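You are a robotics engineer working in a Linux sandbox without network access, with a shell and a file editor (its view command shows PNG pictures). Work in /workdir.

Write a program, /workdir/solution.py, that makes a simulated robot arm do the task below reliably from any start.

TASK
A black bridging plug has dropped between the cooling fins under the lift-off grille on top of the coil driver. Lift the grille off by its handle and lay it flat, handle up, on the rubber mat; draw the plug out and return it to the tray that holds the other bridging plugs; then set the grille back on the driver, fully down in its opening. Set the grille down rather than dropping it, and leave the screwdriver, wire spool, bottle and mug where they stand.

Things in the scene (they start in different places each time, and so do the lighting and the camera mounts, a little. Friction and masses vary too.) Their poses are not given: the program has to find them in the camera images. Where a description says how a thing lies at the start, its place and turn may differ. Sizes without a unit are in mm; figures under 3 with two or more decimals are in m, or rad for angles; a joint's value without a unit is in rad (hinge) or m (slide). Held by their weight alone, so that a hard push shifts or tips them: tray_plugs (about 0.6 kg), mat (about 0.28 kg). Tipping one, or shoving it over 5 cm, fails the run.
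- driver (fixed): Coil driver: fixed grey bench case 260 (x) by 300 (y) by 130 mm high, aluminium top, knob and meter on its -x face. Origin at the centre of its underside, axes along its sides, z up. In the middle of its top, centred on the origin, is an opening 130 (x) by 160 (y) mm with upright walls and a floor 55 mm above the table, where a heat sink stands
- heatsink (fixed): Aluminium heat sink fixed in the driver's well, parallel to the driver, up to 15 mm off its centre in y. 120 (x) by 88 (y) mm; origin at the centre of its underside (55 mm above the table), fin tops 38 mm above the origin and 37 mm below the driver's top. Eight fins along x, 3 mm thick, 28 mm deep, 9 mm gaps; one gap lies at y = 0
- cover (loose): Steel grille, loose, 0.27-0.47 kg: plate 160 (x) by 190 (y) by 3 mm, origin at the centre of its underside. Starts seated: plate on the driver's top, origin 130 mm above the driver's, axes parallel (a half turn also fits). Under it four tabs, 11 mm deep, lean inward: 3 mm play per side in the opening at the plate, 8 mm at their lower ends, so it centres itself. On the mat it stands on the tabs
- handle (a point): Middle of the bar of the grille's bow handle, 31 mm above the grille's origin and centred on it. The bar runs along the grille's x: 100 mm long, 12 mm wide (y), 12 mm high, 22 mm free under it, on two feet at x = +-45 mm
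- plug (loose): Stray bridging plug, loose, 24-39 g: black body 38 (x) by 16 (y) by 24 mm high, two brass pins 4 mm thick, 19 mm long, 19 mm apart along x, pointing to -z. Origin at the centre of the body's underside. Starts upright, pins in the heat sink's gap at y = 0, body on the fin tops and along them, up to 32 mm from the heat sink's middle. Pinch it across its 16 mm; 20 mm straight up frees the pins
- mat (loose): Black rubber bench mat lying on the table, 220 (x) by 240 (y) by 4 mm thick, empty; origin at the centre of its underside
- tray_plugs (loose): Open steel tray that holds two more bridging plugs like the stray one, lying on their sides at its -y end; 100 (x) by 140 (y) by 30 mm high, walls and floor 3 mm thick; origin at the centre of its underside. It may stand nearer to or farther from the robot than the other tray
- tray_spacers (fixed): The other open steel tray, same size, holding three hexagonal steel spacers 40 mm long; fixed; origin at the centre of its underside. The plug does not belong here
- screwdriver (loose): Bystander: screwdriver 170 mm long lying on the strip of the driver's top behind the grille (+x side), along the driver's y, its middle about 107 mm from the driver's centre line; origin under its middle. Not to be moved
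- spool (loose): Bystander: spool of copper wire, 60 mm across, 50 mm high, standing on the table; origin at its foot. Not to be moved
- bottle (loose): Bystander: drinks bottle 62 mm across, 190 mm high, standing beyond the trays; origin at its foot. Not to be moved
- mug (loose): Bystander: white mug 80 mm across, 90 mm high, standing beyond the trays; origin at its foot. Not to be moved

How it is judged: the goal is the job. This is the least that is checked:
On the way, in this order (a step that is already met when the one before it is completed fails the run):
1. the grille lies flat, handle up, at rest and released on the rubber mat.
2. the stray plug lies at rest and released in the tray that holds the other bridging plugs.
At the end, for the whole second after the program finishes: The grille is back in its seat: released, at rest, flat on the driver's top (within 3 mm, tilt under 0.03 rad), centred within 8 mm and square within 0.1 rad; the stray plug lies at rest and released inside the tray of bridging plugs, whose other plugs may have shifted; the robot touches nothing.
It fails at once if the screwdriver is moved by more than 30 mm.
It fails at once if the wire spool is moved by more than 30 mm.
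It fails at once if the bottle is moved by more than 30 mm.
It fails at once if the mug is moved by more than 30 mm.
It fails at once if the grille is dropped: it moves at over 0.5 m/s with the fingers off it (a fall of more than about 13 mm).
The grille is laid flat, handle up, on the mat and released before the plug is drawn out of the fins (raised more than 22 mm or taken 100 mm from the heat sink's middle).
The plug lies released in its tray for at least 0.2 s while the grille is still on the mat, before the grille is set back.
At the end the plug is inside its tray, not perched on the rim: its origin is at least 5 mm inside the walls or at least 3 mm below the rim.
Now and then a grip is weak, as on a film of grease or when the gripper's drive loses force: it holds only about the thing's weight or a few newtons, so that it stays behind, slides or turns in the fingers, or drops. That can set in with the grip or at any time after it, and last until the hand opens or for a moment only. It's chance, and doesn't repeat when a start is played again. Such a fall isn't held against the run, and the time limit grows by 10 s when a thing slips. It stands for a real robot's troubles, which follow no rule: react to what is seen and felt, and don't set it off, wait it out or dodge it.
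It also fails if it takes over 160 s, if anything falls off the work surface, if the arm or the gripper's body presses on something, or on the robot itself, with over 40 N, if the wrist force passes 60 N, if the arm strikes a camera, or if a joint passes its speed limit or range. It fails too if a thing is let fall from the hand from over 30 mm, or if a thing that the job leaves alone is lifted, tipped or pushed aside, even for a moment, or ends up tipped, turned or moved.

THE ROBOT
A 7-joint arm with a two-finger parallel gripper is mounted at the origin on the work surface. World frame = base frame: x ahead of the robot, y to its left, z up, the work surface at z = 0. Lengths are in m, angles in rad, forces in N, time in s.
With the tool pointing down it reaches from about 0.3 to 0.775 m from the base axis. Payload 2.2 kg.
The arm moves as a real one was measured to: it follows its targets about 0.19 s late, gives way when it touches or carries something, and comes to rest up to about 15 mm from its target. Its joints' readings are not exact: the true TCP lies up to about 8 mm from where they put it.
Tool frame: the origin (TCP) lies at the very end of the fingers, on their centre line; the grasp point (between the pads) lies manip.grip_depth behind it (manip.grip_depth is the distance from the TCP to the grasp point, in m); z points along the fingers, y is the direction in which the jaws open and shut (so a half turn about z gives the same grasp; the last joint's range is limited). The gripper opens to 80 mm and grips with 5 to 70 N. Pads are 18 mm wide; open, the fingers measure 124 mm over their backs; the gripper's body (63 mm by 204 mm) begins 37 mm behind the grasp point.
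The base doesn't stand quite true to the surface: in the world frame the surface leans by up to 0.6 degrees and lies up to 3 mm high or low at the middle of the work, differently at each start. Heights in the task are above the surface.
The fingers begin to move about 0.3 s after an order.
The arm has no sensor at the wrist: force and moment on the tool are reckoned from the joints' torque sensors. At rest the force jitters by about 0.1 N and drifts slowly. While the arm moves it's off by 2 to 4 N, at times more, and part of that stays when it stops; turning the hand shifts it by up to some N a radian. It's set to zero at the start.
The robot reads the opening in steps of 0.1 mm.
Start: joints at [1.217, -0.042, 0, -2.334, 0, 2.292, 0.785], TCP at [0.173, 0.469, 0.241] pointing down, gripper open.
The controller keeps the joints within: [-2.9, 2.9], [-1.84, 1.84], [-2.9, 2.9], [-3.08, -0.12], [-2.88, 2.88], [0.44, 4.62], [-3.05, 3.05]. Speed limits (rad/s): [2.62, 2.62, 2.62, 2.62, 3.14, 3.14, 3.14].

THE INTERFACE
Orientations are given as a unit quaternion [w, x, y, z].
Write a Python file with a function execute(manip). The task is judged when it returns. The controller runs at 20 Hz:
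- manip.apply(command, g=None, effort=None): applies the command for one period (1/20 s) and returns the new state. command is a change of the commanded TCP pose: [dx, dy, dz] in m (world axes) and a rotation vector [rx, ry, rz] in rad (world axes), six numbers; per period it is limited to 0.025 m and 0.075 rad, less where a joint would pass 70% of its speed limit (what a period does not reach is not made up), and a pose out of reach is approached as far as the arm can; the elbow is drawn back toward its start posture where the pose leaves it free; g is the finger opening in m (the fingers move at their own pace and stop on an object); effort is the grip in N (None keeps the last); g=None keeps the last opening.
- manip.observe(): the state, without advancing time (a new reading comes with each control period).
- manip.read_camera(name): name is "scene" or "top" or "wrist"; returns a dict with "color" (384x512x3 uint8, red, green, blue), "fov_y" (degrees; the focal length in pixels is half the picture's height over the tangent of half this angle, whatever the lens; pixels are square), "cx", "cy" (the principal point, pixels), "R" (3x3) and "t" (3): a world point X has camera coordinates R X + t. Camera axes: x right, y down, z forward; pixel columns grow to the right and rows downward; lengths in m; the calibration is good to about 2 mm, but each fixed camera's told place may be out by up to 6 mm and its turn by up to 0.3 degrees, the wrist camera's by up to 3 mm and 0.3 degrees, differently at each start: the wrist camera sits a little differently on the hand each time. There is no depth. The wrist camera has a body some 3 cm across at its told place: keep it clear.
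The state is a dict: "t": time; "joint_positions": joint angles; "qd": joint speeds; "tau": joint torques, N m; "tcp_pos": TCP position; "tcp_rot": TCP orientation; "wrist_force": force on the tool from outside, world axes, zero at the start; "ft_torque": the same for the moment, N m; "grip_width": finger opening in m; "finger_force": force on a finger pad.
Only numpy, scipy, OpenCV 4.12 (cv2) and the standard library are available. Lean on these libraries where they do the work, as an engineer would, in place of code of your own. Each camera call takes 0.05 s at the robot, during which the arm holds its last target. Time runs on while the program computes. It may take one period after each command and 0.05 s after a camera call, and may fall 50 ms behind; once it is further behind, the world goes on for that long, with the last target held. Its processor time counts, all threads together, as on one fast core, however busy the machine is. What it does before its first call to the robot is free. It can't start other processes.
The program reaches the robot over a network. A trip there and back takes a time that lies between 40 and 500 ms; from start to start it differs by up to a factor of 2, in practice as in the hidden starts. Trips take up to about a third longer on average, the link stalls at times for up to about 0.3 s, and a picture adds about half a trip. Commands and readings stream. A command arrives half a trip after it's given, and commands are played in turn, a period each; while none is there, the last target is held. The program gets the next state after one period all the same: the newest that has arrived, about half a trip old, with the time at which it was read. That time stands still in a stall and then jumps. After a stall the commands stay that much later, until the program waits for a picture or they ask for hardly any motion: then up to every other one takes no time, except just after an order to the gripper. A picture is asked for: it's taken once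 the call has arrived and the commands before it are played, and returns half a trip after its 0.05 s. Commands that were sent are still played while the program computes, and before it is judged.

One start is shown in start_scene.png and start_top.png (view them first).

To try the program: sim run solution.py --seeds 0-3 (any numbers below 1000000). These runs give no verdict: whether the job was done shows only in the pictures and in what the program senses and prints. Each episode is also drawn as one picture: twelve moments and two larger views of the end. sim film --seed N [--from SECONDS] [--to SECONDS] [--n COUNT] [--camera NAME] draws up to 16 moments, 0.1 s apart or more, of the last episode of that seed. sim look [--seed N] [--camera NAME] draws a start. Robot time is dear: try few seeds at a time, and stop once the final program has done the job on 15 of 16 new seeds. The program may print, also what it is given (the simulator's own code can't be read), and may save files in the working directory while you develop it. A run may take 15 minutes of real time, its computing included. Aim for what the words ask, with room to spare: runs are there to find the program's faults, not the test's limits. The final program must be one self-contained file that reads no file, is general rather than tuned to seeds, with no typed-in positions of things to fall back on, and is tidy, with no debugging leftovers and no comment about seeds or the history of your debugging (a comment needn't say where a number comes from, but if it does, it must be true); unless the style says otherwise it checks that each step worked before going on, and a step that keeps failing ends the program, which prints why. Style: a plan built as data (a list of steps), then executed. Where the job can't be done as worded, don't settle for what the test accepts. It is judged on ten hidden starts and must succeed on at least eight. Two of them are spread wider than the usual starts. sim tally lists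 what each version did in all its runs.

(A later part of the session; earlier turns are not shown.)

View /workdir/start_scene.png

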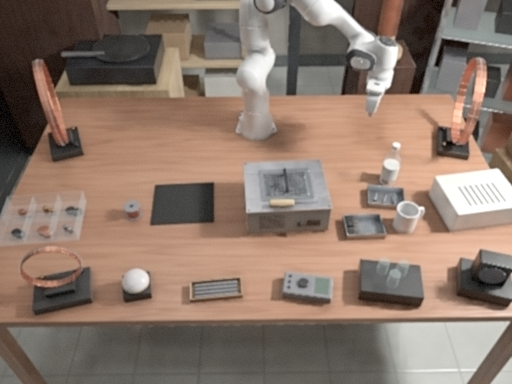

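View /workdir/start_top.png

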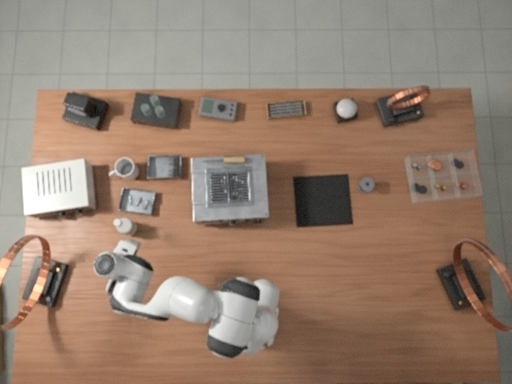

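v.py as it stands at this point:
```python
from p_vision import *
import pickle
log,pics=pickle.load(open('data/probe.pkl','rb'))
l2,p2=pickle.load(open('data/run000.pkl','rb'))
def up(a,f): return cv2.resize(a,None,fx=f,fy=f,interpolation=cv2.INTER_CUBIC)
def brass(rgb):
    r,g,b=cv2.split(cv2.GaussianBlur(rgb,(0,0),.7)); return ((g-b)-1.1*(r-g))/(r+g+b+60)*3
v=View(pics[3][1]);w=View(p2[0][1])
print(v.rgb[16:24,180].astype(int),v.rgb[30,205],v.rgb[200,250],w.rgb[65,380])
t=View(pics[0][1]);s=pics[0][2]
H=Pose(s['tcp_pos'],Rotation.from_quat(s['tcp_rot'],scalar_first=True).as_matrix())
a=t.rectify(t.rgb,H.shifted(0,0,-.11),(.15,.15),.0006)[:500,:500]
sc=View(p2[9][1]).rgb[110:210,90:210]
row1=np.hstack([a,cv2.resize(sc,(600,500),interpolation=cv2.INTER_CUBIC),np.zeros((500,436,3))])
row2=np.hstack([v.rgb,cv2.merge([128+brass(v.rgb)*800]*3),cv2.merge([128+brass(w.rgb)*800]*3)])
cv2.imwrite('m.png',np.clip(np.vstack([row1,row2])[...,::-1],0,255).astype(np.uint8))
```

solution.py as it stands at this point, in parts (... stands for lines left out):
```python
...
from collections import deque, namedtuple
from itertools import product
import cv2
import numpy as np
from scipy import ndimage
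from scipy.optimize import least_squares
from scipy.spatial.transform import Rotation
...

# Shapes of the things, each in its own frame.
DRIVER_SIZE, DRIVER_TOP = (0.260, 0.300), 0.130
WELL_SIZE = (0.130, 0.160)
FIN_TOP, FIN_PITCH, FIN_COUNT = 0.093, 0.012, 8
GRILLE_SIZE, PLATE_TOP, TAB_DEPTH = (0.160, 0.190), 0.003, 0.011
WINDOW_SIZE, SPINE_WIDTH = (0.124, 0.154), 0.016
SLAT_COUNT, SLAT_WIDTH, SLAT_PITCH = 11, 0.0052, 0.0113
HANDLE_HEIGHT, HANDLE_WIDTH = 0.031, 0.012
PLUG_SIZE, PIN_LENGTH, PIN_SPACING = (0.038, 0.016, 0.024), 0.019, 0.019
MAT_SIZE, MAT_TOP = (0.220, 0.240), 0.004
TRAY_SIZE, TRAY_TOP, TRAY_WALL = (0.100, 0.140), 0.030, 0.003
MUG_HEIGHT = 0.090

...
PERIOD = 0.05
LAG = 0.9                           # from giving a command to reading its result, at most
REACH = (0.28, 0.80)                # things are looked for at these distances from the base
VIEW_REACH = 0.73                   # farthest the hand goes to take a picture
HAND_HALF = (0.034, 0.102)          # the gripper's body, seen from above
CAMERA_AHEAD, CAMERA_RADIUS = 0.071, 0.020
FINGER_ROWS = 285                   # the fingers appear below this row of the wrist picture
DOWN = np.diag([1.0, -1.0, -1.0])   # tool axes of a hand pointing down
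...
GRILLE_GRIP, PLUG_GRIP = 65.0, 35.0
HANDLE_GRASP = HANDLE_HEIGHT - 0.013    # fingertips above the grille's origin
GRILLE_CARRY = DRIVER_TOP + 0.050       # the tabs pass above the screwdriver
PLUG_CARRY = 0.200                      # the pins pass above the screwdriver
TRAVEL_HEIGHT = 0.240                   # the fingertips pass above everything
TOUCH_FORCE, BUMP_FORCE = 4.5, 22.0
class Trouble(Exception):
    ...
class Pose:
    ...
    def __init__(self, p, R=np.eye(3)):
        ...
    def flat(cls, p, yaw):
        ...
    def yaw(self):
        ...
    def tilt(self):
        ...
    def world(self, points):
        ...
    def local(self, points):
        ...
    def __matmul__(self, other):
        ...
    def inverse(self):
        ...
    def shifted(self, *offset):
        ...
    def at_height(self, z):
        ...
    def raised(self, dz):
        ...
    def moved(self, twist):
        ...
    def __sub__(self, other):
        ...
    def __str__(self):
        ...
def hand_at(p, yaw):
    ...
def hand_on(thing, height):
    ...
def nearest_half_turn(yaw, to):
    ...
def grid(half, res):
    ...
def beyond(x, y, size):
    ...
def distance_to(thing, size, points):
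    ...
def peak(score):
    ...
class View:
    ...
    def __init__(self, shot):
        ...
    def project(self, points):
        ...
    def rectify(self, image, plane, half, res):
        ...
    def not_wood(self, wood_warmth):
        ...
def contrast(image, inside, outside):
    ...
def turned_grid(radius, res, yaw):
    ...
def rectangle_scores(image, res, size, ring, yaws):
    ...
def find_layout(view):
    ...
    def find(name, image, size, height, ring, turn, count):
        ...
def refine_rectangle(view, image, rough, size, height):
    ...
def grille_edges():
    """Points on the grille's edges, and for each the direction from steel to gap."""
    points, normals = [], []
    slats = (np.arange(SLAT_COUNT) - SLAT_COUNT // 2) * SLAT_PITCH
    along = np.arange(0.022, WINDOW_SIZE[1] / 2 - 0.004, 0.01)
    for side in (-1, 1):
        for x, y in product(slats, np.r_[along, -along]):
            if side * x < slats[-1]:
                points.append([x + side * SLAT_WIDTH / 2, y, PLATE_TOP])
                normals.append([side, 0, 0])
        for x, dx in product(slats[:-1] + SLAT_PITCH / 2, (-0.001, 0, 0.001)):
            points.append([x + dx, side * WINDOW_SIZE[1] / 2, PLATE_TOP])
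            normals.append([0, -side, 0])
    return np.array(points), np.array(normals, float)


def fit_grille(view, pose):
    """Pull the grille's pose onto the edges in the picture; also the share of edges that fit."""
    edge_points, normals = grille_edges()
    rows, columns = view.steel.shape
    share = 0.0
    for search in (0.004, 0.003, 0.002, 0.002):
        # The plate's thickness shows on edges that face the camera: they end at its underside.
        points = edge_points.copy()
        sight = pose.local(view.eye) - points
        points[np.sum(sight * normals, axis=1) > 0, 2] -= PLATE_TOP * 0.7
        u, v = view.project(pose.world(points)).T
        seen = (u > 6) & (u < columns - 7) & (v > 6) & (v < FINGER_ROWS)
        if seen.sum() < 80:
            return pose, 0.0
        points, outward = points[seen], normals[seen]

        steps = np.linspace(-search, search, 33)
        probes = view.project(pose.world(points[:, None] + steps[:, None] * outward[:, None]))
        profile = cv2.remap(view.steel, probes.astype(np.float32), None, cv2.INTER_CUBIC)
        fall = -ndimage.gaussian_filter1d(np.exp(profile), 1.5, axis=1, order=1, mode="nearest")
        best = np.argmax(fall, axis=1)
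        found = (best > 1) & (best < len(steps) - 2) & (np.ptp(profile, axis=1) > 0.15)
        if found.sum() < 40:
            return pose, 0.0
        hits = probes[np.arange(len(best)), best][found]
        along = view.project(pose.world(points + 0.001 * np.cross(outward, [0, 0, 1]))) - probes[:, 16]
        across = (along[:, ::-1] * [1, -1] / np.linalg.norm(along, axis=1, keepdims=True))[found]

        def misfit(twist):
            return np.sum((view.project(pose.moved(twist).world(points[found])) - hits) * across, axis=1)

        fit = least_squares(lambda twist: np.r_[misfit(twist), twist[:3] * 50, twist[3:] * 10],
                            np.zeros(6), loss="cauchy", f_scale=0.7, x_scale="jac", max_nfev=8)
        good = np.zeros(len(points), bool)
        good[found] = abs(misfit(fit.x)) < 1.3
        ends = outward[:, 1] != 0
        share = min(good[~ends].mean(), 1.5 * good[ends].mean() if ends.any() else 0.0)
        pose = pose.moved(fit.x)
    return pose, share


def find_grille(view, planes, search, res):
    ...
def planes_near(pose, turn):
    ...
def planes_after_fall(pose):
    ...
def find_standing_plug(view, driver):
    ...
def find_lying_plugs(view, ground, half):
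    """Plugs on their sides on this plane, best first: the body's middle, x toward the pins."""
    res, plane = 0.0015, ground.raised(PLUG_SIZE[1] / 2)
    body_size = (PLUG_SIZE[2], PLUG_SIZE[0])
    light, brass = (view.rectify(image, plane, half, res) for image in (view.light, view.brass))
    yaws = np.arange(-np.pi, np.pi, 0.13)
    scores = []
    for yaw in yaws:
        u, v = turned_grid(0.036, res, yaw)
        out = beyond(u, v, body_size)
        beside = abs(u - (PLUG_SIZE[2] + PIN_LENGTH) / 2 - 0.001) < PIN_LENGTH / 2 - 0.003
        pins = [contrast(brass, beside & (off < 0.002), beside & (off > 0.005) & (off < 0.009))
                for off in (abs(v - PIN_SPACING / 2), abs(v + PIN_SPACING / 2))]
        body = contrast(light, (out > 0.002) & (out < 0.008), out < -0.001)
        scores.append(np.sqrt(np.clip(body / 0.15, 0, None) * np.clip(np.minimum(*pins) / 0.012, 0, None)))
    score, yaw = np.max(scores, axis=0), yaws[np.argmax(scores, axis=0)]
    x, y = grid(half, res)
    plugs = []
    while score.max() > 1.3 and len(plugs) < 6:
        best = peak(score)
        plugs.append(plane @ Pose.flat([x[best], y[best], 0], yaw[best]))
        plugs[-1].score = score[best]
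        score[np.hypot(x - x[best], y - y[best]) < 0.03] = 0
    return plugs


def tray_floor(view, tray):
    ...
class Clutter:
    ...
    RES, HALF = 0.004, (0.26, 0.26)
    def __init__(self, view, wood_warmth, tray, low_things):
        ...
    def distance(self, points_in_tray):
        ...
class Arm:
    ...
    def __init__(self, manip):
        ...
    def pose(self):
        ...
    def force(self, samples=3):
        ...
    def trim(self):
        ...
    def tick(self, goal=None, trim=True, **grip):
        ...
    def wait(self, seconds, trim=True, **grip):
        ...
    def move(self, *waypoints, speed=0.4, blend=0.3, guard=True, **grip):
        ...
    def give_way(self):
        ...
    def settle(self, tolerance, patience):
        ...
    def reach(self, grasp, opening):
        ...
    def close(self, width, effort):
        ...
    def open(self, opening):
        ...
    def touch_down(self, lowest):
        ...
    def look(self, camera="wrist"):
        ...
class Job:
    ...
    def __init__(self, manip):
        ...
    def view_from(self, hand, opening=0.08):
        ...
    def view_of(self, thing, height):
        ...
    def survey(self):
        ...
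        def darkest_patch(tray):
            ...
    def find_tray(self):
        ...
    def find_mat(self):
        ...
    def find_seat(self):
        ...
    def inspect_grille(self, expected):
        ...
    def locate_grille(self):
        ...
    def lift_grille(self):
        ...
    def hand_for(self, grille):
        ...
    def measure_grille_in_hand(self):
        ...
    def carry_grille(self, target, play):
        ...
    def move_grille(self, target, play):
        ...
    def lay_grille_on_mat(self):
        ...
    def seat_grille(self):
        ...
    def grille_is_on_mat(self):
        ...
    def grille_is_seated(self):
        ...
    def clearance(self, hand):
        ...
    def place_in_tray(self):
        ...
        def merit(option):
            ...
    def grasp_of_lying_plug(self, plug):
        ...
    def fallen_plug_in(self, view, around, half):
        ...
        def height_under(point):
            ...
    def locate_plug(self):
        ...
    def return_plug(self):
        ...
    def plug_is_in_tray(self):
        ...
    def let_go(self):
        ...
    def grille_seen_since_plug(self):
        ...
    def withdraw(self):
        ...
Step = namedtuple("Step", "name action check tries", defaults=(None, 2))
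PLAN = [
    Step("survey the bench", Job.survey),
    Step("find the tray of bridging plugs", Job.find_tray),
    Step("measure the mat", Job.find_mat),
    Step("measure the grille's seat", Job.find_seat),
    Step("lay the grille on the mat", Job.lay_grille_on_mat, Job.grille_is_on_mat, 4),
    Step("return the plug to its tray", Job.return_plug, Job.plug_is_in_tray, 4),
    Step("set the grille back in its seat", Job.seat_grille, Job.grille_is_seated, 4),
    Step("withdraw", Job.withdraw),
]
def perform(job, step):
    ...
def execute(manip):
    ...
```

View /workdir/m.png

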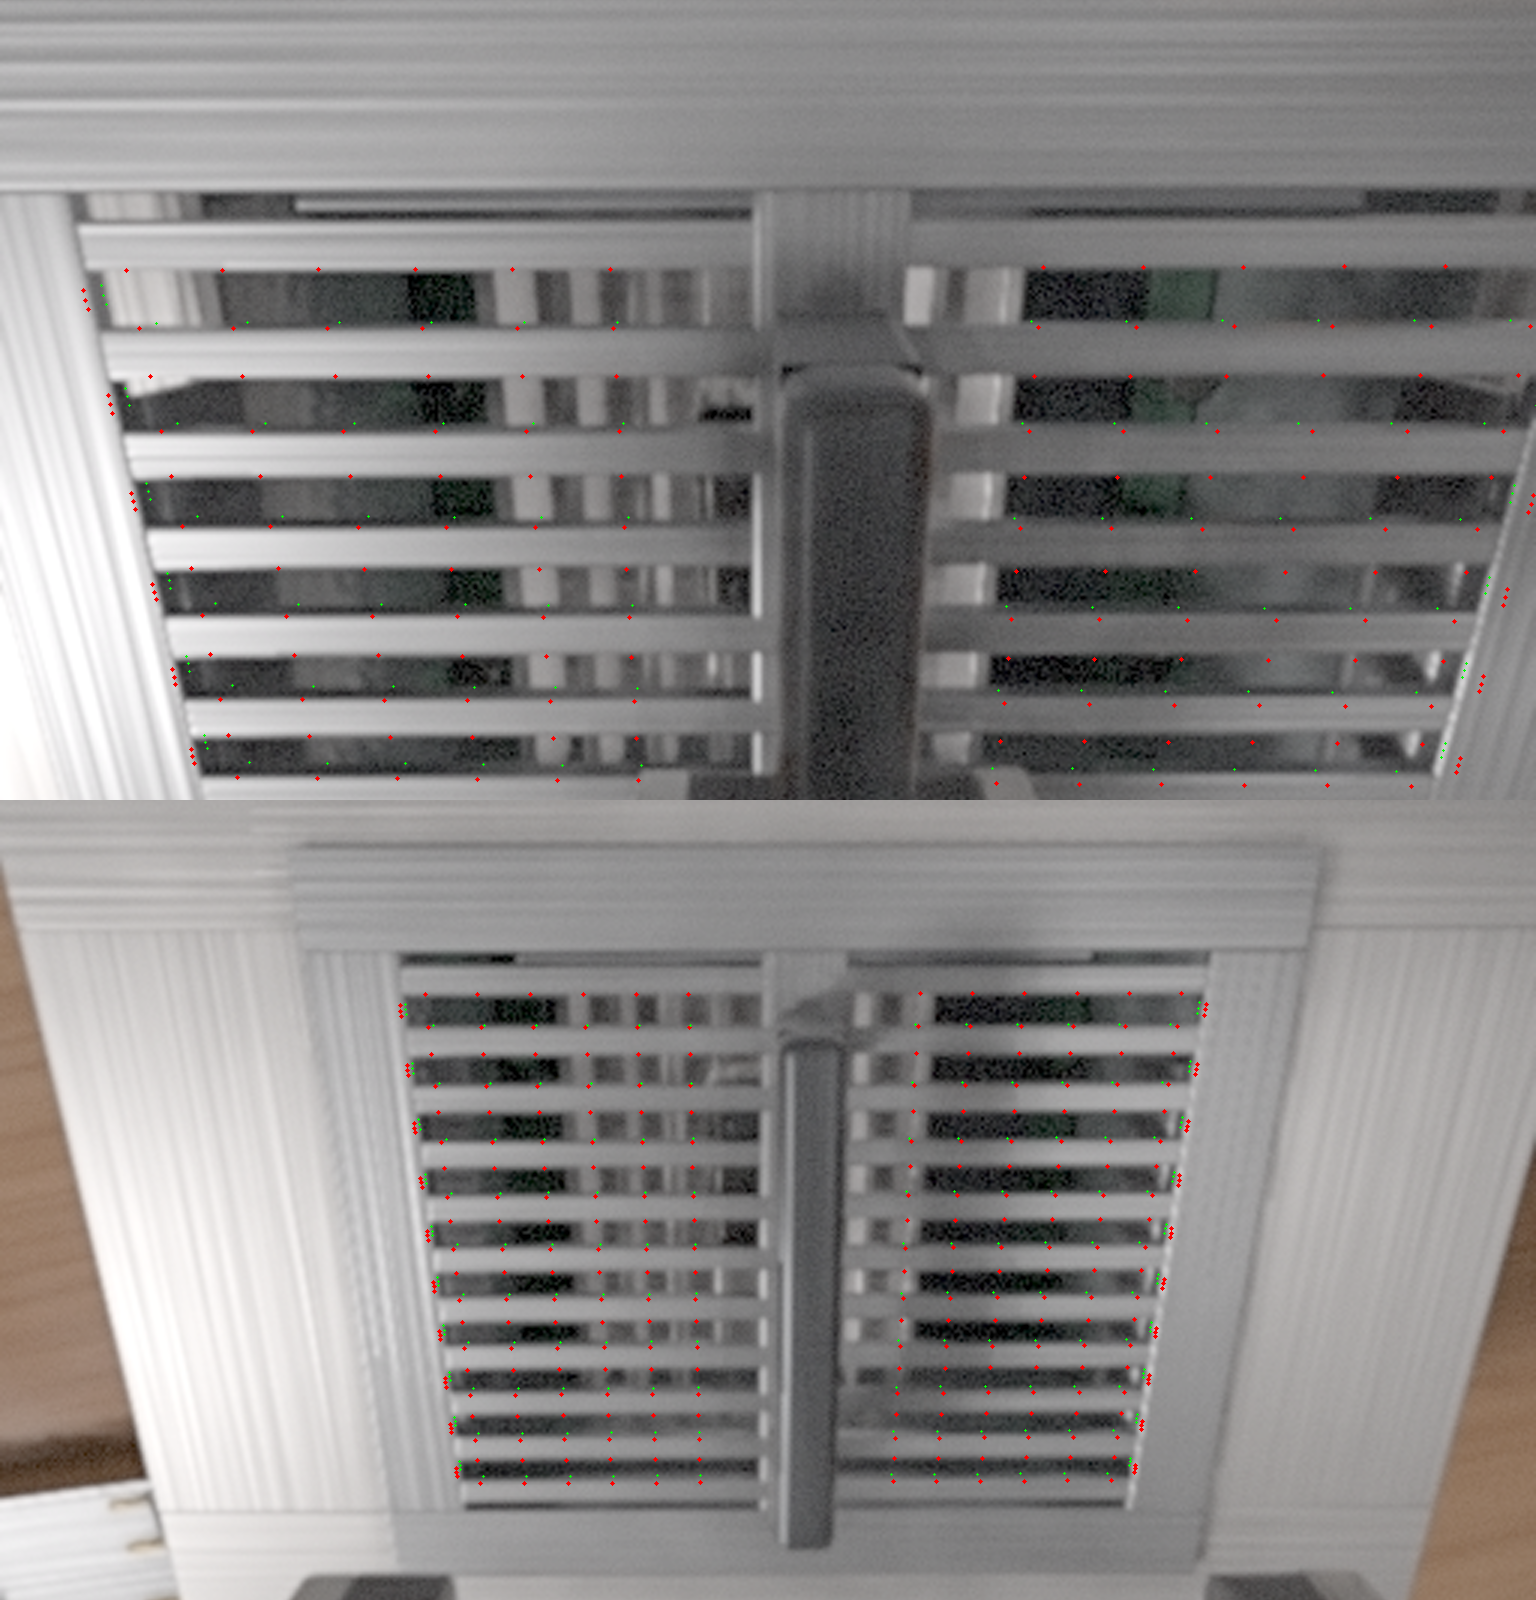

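```bash
cd /workdir; python3 - <<'E'
s=open('solution.py').read()
def rep(a,b):
    global s
    assert s.count(a)==1,a
    s=s.replace(a,b)
rep("11, 0.0052, 0.0113","11, 0.005, 0.0113")
rep("""            points.append([x + dx, side * WINDOW_SIZE[1] / 2, PLATE_TOP])""","""            points.append([x + dx, side * WINDOW_SIZE[1] / 2, 0])   # its cut face is bright""")
rep("""        # The plate's thickness shows on edges that face the camera: they end at its underside.
        points = edge_points.copy()
        sight = pose.local(view.eye) - points
        points[np.sum(sight * normals, axis=1) > 0, 2] -= PLATE_TOP * 0.7
        u, v = view.project(pose.world(points)).T
""","""        u, v = view.project(pose.world(edge_points)).T
""")
rep("points, outward = points[seen], normals[seen]","points, outward = edge_points[seen], normals[seen]")
rep("abs(misfit(fit.x)) < 1.3","abs(misfit(fit.x)) < 0.7 + 0.0004 * view.K[0, 0] / np.linalg.norm(pose.p - view.eye)")
rep("""        pins = [contrast(brass, beside & (off < 0.002), beside & (off > 0.005) & (off < 0.009))
                for off in (abs(v - PIN_SPACING / 2), abs(v + PIN_SPACING / 2))]
""","""        pins = [contrast(brass, beside & (abs(v - pin) < 0.002), beside & (abs(v - pin - flank) < 0.002))
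                for pin, flank in product((-PIN_SPACING / 2, PIN_SPACING / 2), (-0.007, 0.007))]
""")
rep("np.minimum(*pins)","np.min(pins, axis=0)")
open('solution.py','w').write(s)
E
python3 t2.py
cat > mk.sh <<'E'
#!/bin/bash
# dev build: solution + recorder (+ optional extra file)
cat solution.py rec.py $1 > dev.py
cat >> dev.py <<'X'
_Arm=Arm.__init__
def _init(self,m):
    _Arm(self,m); m.arm=self
Arm.__init__=_init
_exe=execute
def execute(m):
    r=Rec(m)
    try: _exe(r)
    except Exception: traceback.print_exc(file=__import__('sys').stdout)
    finally: r.save()
X
E
chmod +x mk.sh
```

```text
[0.615 0.14  0.   ], turned -0.20, tilted 0.00
[ 0.625 -0.325  0.   ], turned 0.00, tilted 0.00
[0.5  0.43 0.  ], turned -0.05, tilted 0.00
[0.38  0.305 0.   ], turned 0.25, tilted 0.00
0.2383113
0 (array([0.6239, 0.1295, 0.1387]), array([-0.0057, -0.0443, -0.1706])) 0.07049250602722168 0.9208333333333333
1 (array([0.6234, 0.1308, 0.1369]), array([-0.0007, -0.011 , -0.1704])) 0.0668802261352539 0.990909090909091
2 (array([0.622 , 0.1321, 0.139 ]), array([-0.0001, -0.0408, -0.1678])) 0.06739568710327148 0.9333333333333333
3 (array([0.6213, 0.1327, 0.1389]), array([ 0.0005, -0.0453, -0.1659])) 0.06925725936889648 0.9666666666666667
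(array([0.6209, 0.133 , 0.1386]), array([-0.0037, -0.0659, -0.1622])) 0.90625
(array([0.0038, 0.0019, 0.0162]), array([ 3.1339,  0.0634, -0.0088]))
(array([0.0037, 0.0007, 0.0163]), array([ 3.1341,  0.0574, -0.009 ])) 0.8527131782945736
(array([ 0.641 , -0.3335,  0.018 ]), array([-0.0145, -0.0026,  0.0049])) 0.9375
(array([ 0.6414, -0.3362,  0.0163]), array([-0.0078, -0.0083, -0.0018])) 0.6930444240570068 0.825
(array([0.6422, 0.1403, 0.114 ]), array([ 0.    ,  0.    , -0.1678]))
(array([0.6409, 0.1421, 0.114 ]), array([ 0.    ,  0.    , -0.1678]))
[0.5  0.44 0.  ], turned -0.02, tilted 0.00 [('[0.526 0.381 0.011], turned 1.65, tilted 0.00', np.float32(3.59929)), ('[0.477 0.383 0.011], turned 1.52, tilted 0.00', np.float32(2.9418073))] 0.28610968589782715
[0.378 0.305 0.   ], turned 0.31, tilted 0.00 [] 0.2619943618774414
```

```bash
cd /workdir; cat > cal.py <<'E'
from solution import *
import pickle
np.set_printoptions(precision=4,suppress=True,linewidth=170)
l2,p2=pickle.load(open('data/run000.pkl','rb'))
V={i:View(p2[i][1]) for i in (0,1,2,3,4,6,7)}
P0={i:Pose([.622,.132,.1385],Rotation.from_euler('xyz',[0,-.015,-.169]).as_matrix()) if i<5 else Pose([.6413,-.334,.019],Rotation.from_euler('xyz',[-.01,-.005,.003]).as_matrix()) for i in V}
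for i in V: P0[i]=fit_grille(V[i],P0[i])[0]
def model(q,eye):
    pitch,w,zs,zf,wy,ze=q[:6]*1e-3;pts=[];n=[];k=[]
    for s in(-1,1):
        for j in range(-5,6):
            if s*j==5: continue
            for y in np.r_[np.arange(.022,.073,.005),-np.arange(.022,.073,.005)]:
                x=j*pitch+s*w/2;f=(eye[0]-j*.0113)*s>0
                pts.append([x,y,zf if f else zs]);n.append([s,0,0]);k.append(int(f))
            if j<5 or 1:
                for d in(-.001,0,.001): pts.append([(j+.5*s)*pitch+d,s*wy,ze]);n.append([0,-s,0]);k.append(2)
    return np.array(pts),np.array(n,float),np.array(k)
def proj(v,X,k1):
    u=v.project(X)-v.K[:2,2];r2=np.sum(u*u,-1,keepdims=True)/v.K[0,0]**2;return u*(1+k1*r2)+v.K[:2,2]
q0=np.array([11.3,5,3,3,77,0,0.]);obs={}
for i,v in V.items():
    P=P0[i];eye=P.local(v.eye);pts,n,k=model(q0,eye);st=np.linspace(-.002,.002,81)
    pr=v.project(P.world(pts[:,None]+st[:,None]*n[:,None]));prof=np.exp(cv2.remap(v.steel,pr.astype(np.float32),None,cv2.INTER_CUBIC))
    b=np.argmax(-ndimage.gaussian_filter1d(prof,4,axis=1,order=1,mode='nearest'),1);h=pr[np.arange(len(b)),b]
    ok=(b>6)&(b<74)&(np.ptp(np.log(prof),axis=1)>.3)&(h[:,0]>6)&(h[:,0]<505)&(h[:,1]>6)&(h[:,1]<285)
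    al=v.project(P.world(pts+.001*np.cross(n,[0,0,1])))-pr[:,40];ac=al[:,::-1]*[1,-1]/np.linalg.norm(al,axis=1,keepdims=True)
    obs[i]=(eye,ok,h,ac,k)
def res(z,fix):
    q=z[:7];r=[];Ps=[]
    for a,(i,v) in enumerate(V.items()):
        eye,ok,h,ac,k=obs[i];P=P0[i].moved(z[7+6*a:13+6*a]*1e-3);Ps.append(P)
        r.append(np.sum((proj(v,P.world(model(q,eye)[0]),q[6])-h)*ac,1)[ok])
    for a in(0,1,3,4): r.append((Ps[a]-Ps[2])*np.repeat([300,300 if a==1 else 1000],3))
    r.append((q-q0)*fix)
    return np.concatenate(r)
for fix in ([100,0,100,0,0,0,0],[100,0,100,0,0,0,1e4]):
  f=least_squares(res,np.r_[q0,np.zeros(42)],loss='soft_l1',f_scale=.4,args=(np.array(fix),),max_nfev=25,x_scale='jac');print(f.x[:7],f.cost)
  for a,i in enumerate(V): P=P0[i].moved(f.x[7+6*a:13+6*a]*1e-3);print(i,P.p,Rotation.from_matrix(P.R).as_euler('xyz'))
E
python3 cal.py
```

```text
[11.2999  5.5358  3.      3.3194 76.8464  2.3635  0.0027] 237.52273488562756
0 [0.6234 0.1295 0.1371] [ 0.0041 -0.0272 -0.1734]
1 [0.6234 0.1309 0.1368] [ 0.0029 -0.0212 -0.1703]
2 [0.6216 0.1322 0.1374] [ 0.0043 -0.0271 -0.1692]
3 [0.6207 0.1328 0.1373] [ 0.0045 -0.027  -0.1679]
4 [0.6201 0.1333 0.1374] [ 0.0044 -0.0272 -0.1669]
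6 [ 0.6415 -0.3322  0.0194] [-0.0101 -0.0115  0.0039]
7 [ 0.6411 -0.3364  0.0147] [-0.0043  0.036  -0.0029]
[11.2999  5.5343  3.      3.3154 76.8142  2.4684  0.    ] 237.55866340349993
0 [0.6234 0.1295 0.1372] [ 0.0039 -0.0273 -0.1733]
1 [0.6234 0.1309 0.1368] [ 0.0029 -0.0218 -0.1703]
2 [0.6216 0.1322 0.1375] [ 0.0041 -0.0272 -0.1692]
3 [0.6207 0.1328 0.1374] [ 0.0043 -0.0272 -0.1679]
4 [0.6202 0.1333 0.1375] [ 0.0043 -0.0273 -0.1668]
6 [ 0.6415 -0.3322  0.0195] [-0.0103 -0.0117  0.004 ]
7 [ 0.6412 -0.3364  0.0148] [-0.0046  0.0351 -0.0028]
```

```bash
cd /workdir; sed -i 's/11, 0.005, 0.0113/11, 0.0055, 0.0113/; s/side \* WINDOW_SIZE\[1\] \/ 2, 0\])   # its cut face is bright/side * WINDOW_SIZE[1] \/ 2, 0.7 * PLATE_TOP])/' solution.py; python3 t2.py | sed -n 6,14p; ./mk.sh; sim run dev.py --seeds 1
```

```text
0 (array([0.6234, 0.1297, 0.1372]), array([ 0.    , -0.029 , -0.1726])) 0.06394815444946289 0.9375
1 (array([0.6233, 0.1307, 0.137 ]), array([ 0.0025, -0.0141, -0.1704])) 0.06201362609863281 0.9772727272727273
2 (array([0.6216, 0.1321, 0.1375]), array([ 0.0079, -0.0238, -0.1706])) 0.06849169731140137 0.9291666666666667
3 (array([0.6207, 0.1327, 0.1375]), array([ 0.006 , -0.0267, -0.1686])) 0.07065439224243164 0.95
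(array([0.6202, 0.1332, 0.1377]), array([ 0.0045, -0.0263, -0.1675])) 0.8769230769230769
(array([0.003 , 0.0018, 0.0171]), array([-3.1411,  0.0239, -0.0033]))
(array([0.0029, 0.0006, 0.0172]), array([ 3.1412,  0.0221, -0.0044])) 0.8625954198473282
(array([ 0.6415, -0.3322,  0.0194]), array([-0.0103, -0.0097,  0.004 ])) 1.0
(array([ 0.6414, -0.3356,  0.0163]), array([-0.0212,  0.0043,  0.0001])) 0.7701492309570312 0.9666666666666667
seed 1: ran (96.37 s, 1.76 s of it while the program computed)
  peaks (forces smoothed over 0.04 s; joint_speed as a share of its limit): {'wrist_N': 13.5, 'joint_speed': 0.47}
  printed:
      0.9 s  done: survey the bench
      6.9 s  find the tray of bridging plugs: neither tray shows bridging plugs
      9.6 s  done: find the tray of bridging plugs
     15.1 s  done: measure the mat
    driver at [0.619 0.152 0.003], turned 0.20, tilted 0.00
    mat at [ 0.408 -0.326  0.003], turned 0.00, tilted 0.00
    tray at [0.57  0.405 0.003], turned -0.02, tilted 0.00
     18.3 s  done: measure the grille's seat
    grille at [ 0.408 -0.332  0.018], turned 0.00, tilted 0.02
     40.8 s  done: lay the grille on the mat
    34 mm of room for the hand at the tray
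    plug standing at [0.613 0.15  0.108], turned 0.20, tilted 0.00
     67.1 s  done: return the plug to its tray
    grille at [ 0.408 -0.332  0.019], turned 0.00, tilted 0.02
    grille at [0.622 0.15  0.133], turned 0.20, tilted 0.02
     93.9 s  done: set the grille back in its seat
     94.5 s  done: withdraw
    data/run001.pkl
seed 1 drawn, picture: /workdir/pics/film_3_1.png
1 run
```

```bash
cd /workdir; python3 pl.py 1 18 95
```

View /workdir/m.png

View /workdir/g.png

View /workdir/pics/film_3_1.png

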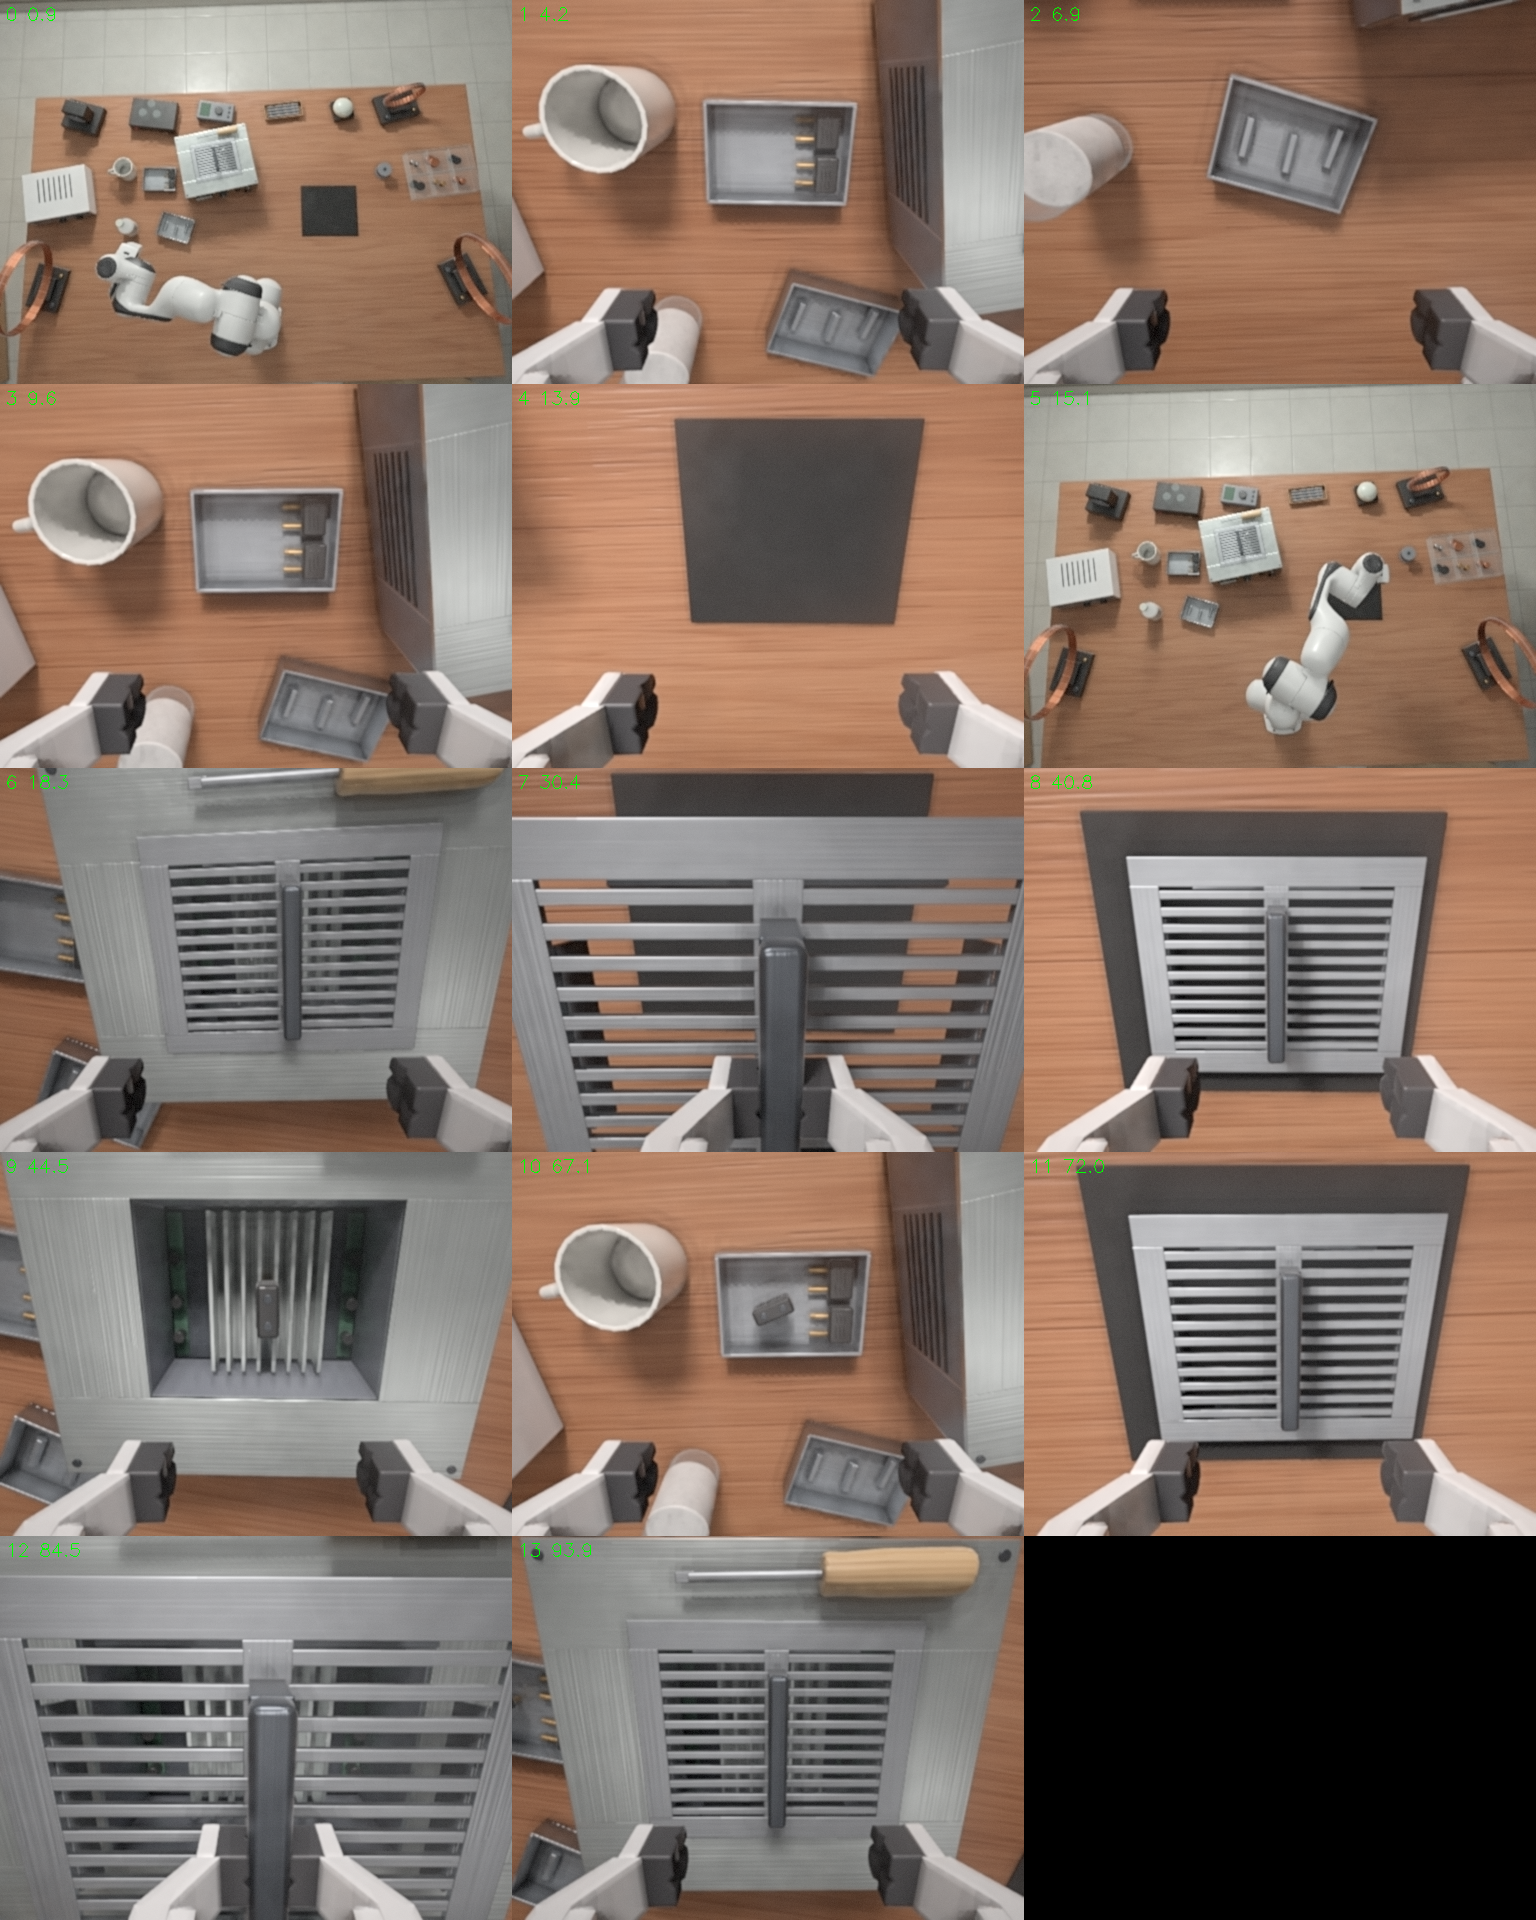

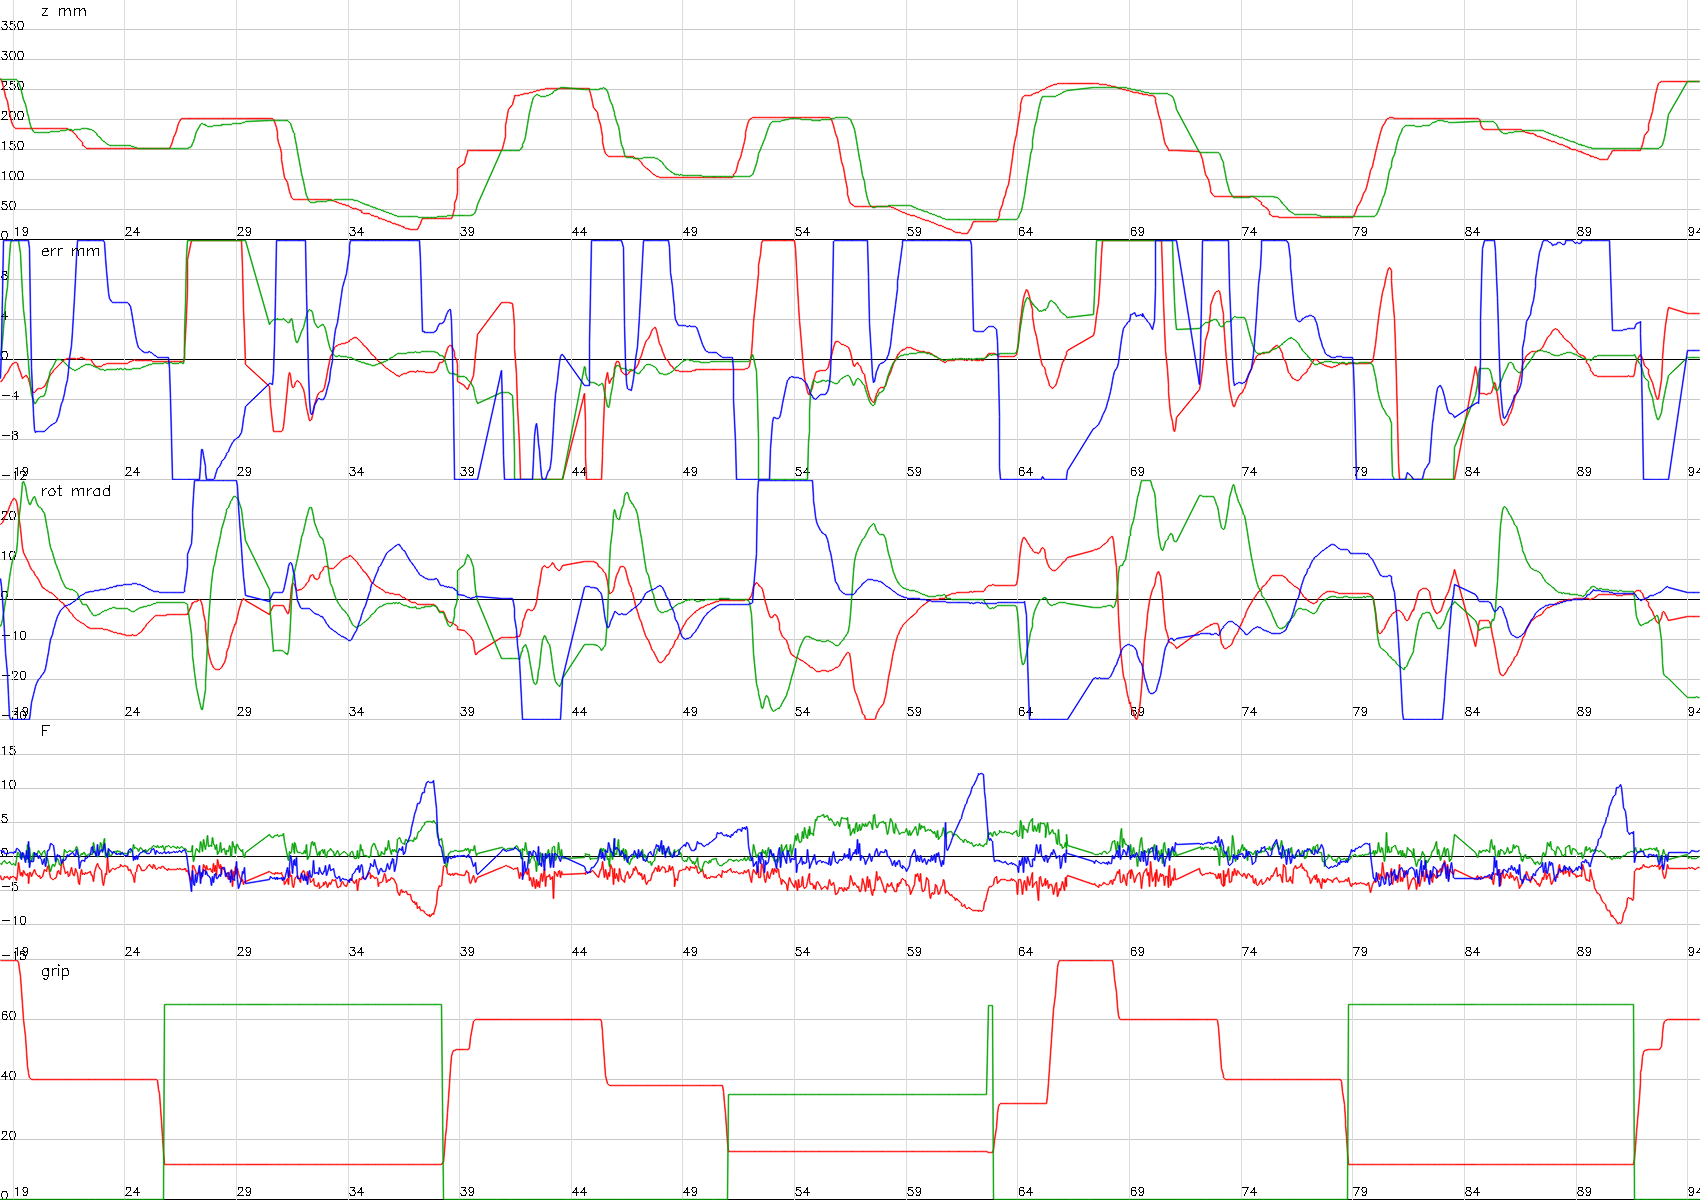

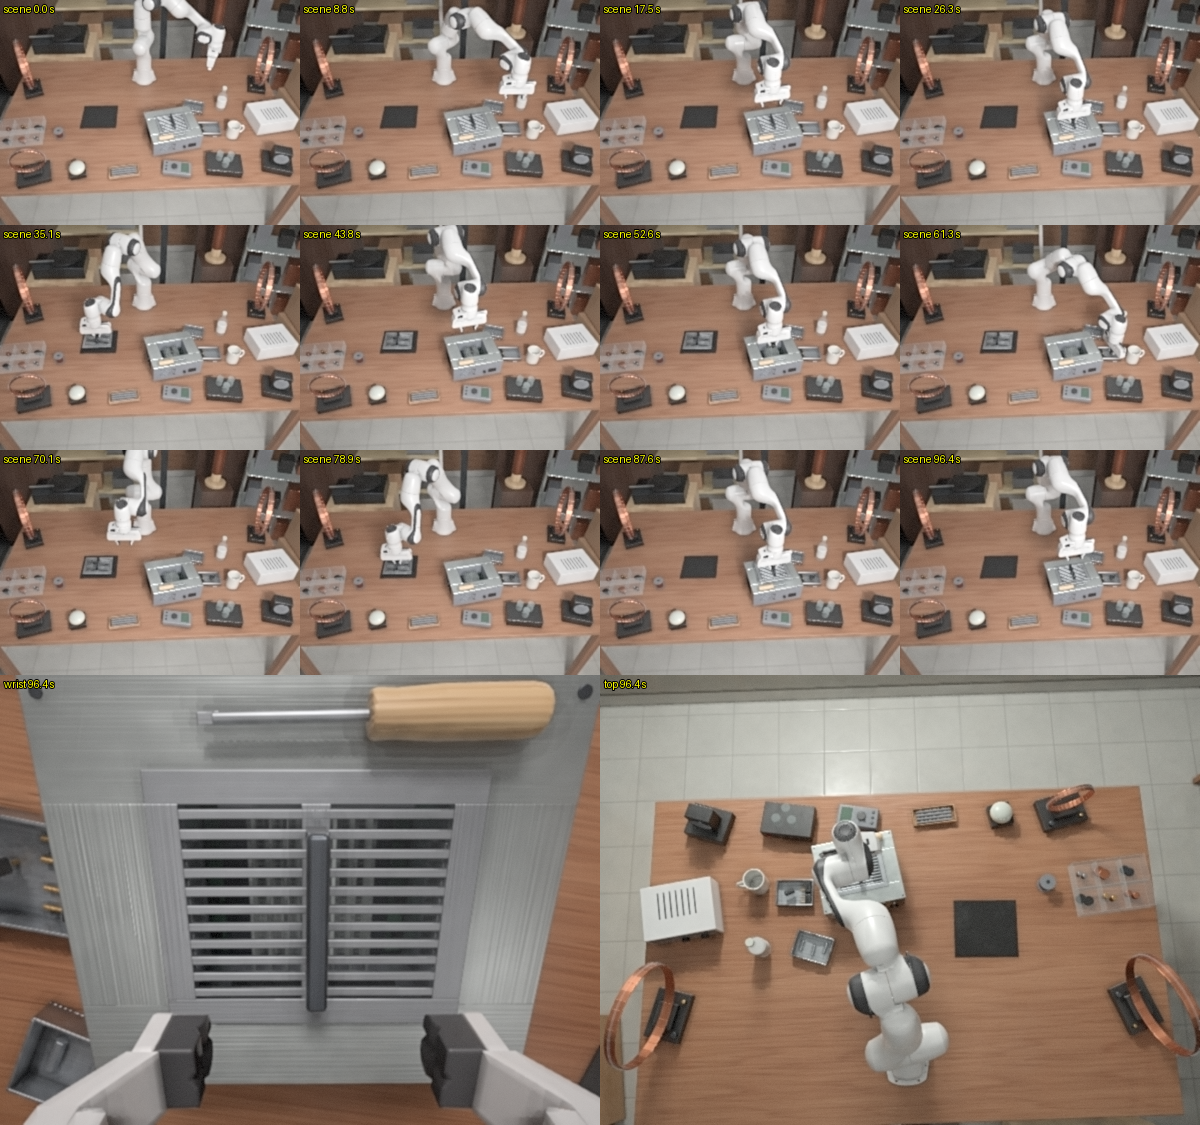

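```bash
cd /workdir; sim tally; cat > t3.py <<'E'
from solution import *
import pickle
l,p=pickle.load(open('data/run001.pkl','rb'));l,p0=pickle.load(open('data/probe.pkl','rb'))
ims=[]
for c,T in [(p[i][1],Pose.flat([.57,.405,.011],-.02)) for i in(1,3,10)]+[(p0[3][1],Pose.flat([.5,.44,.011],-.02))]:
    v=View(c);f=lambda im:v.rectify(im,T,(.065,.085),.0004)
    ims.append(np.vstack([f(np.float32(c['color'][...,::-1])),cv2.merge([128+1000*f(v.brass)]*3),cv2.merge([60+600*f(v.warmth)]*3)]))
cv2.imwrite('m.png',np.clip(np.hstack(ims),0,255).astype(np.uint8))
E
python3 t3.py
```

View /workdir/m.png

```text
version 1, probe.py: 1 runs, on seeds 0; peak wrist force 1 N, highest fall 0 mm, largest shift of a thing to be left alone 0 mm
version 2, probe.py: 1 runs, on seeds 0; peak wrist force 13 N, highest fall 90 mm, largest shift of a thing to be left alone 149 mm
version 3, dev.py: 1 runs, on seeds 1; peak wrist force 14 N, highest fall 0 mm, largest shift of a thing to be left alone 0 mm
The program as it stands hasn't run.
```

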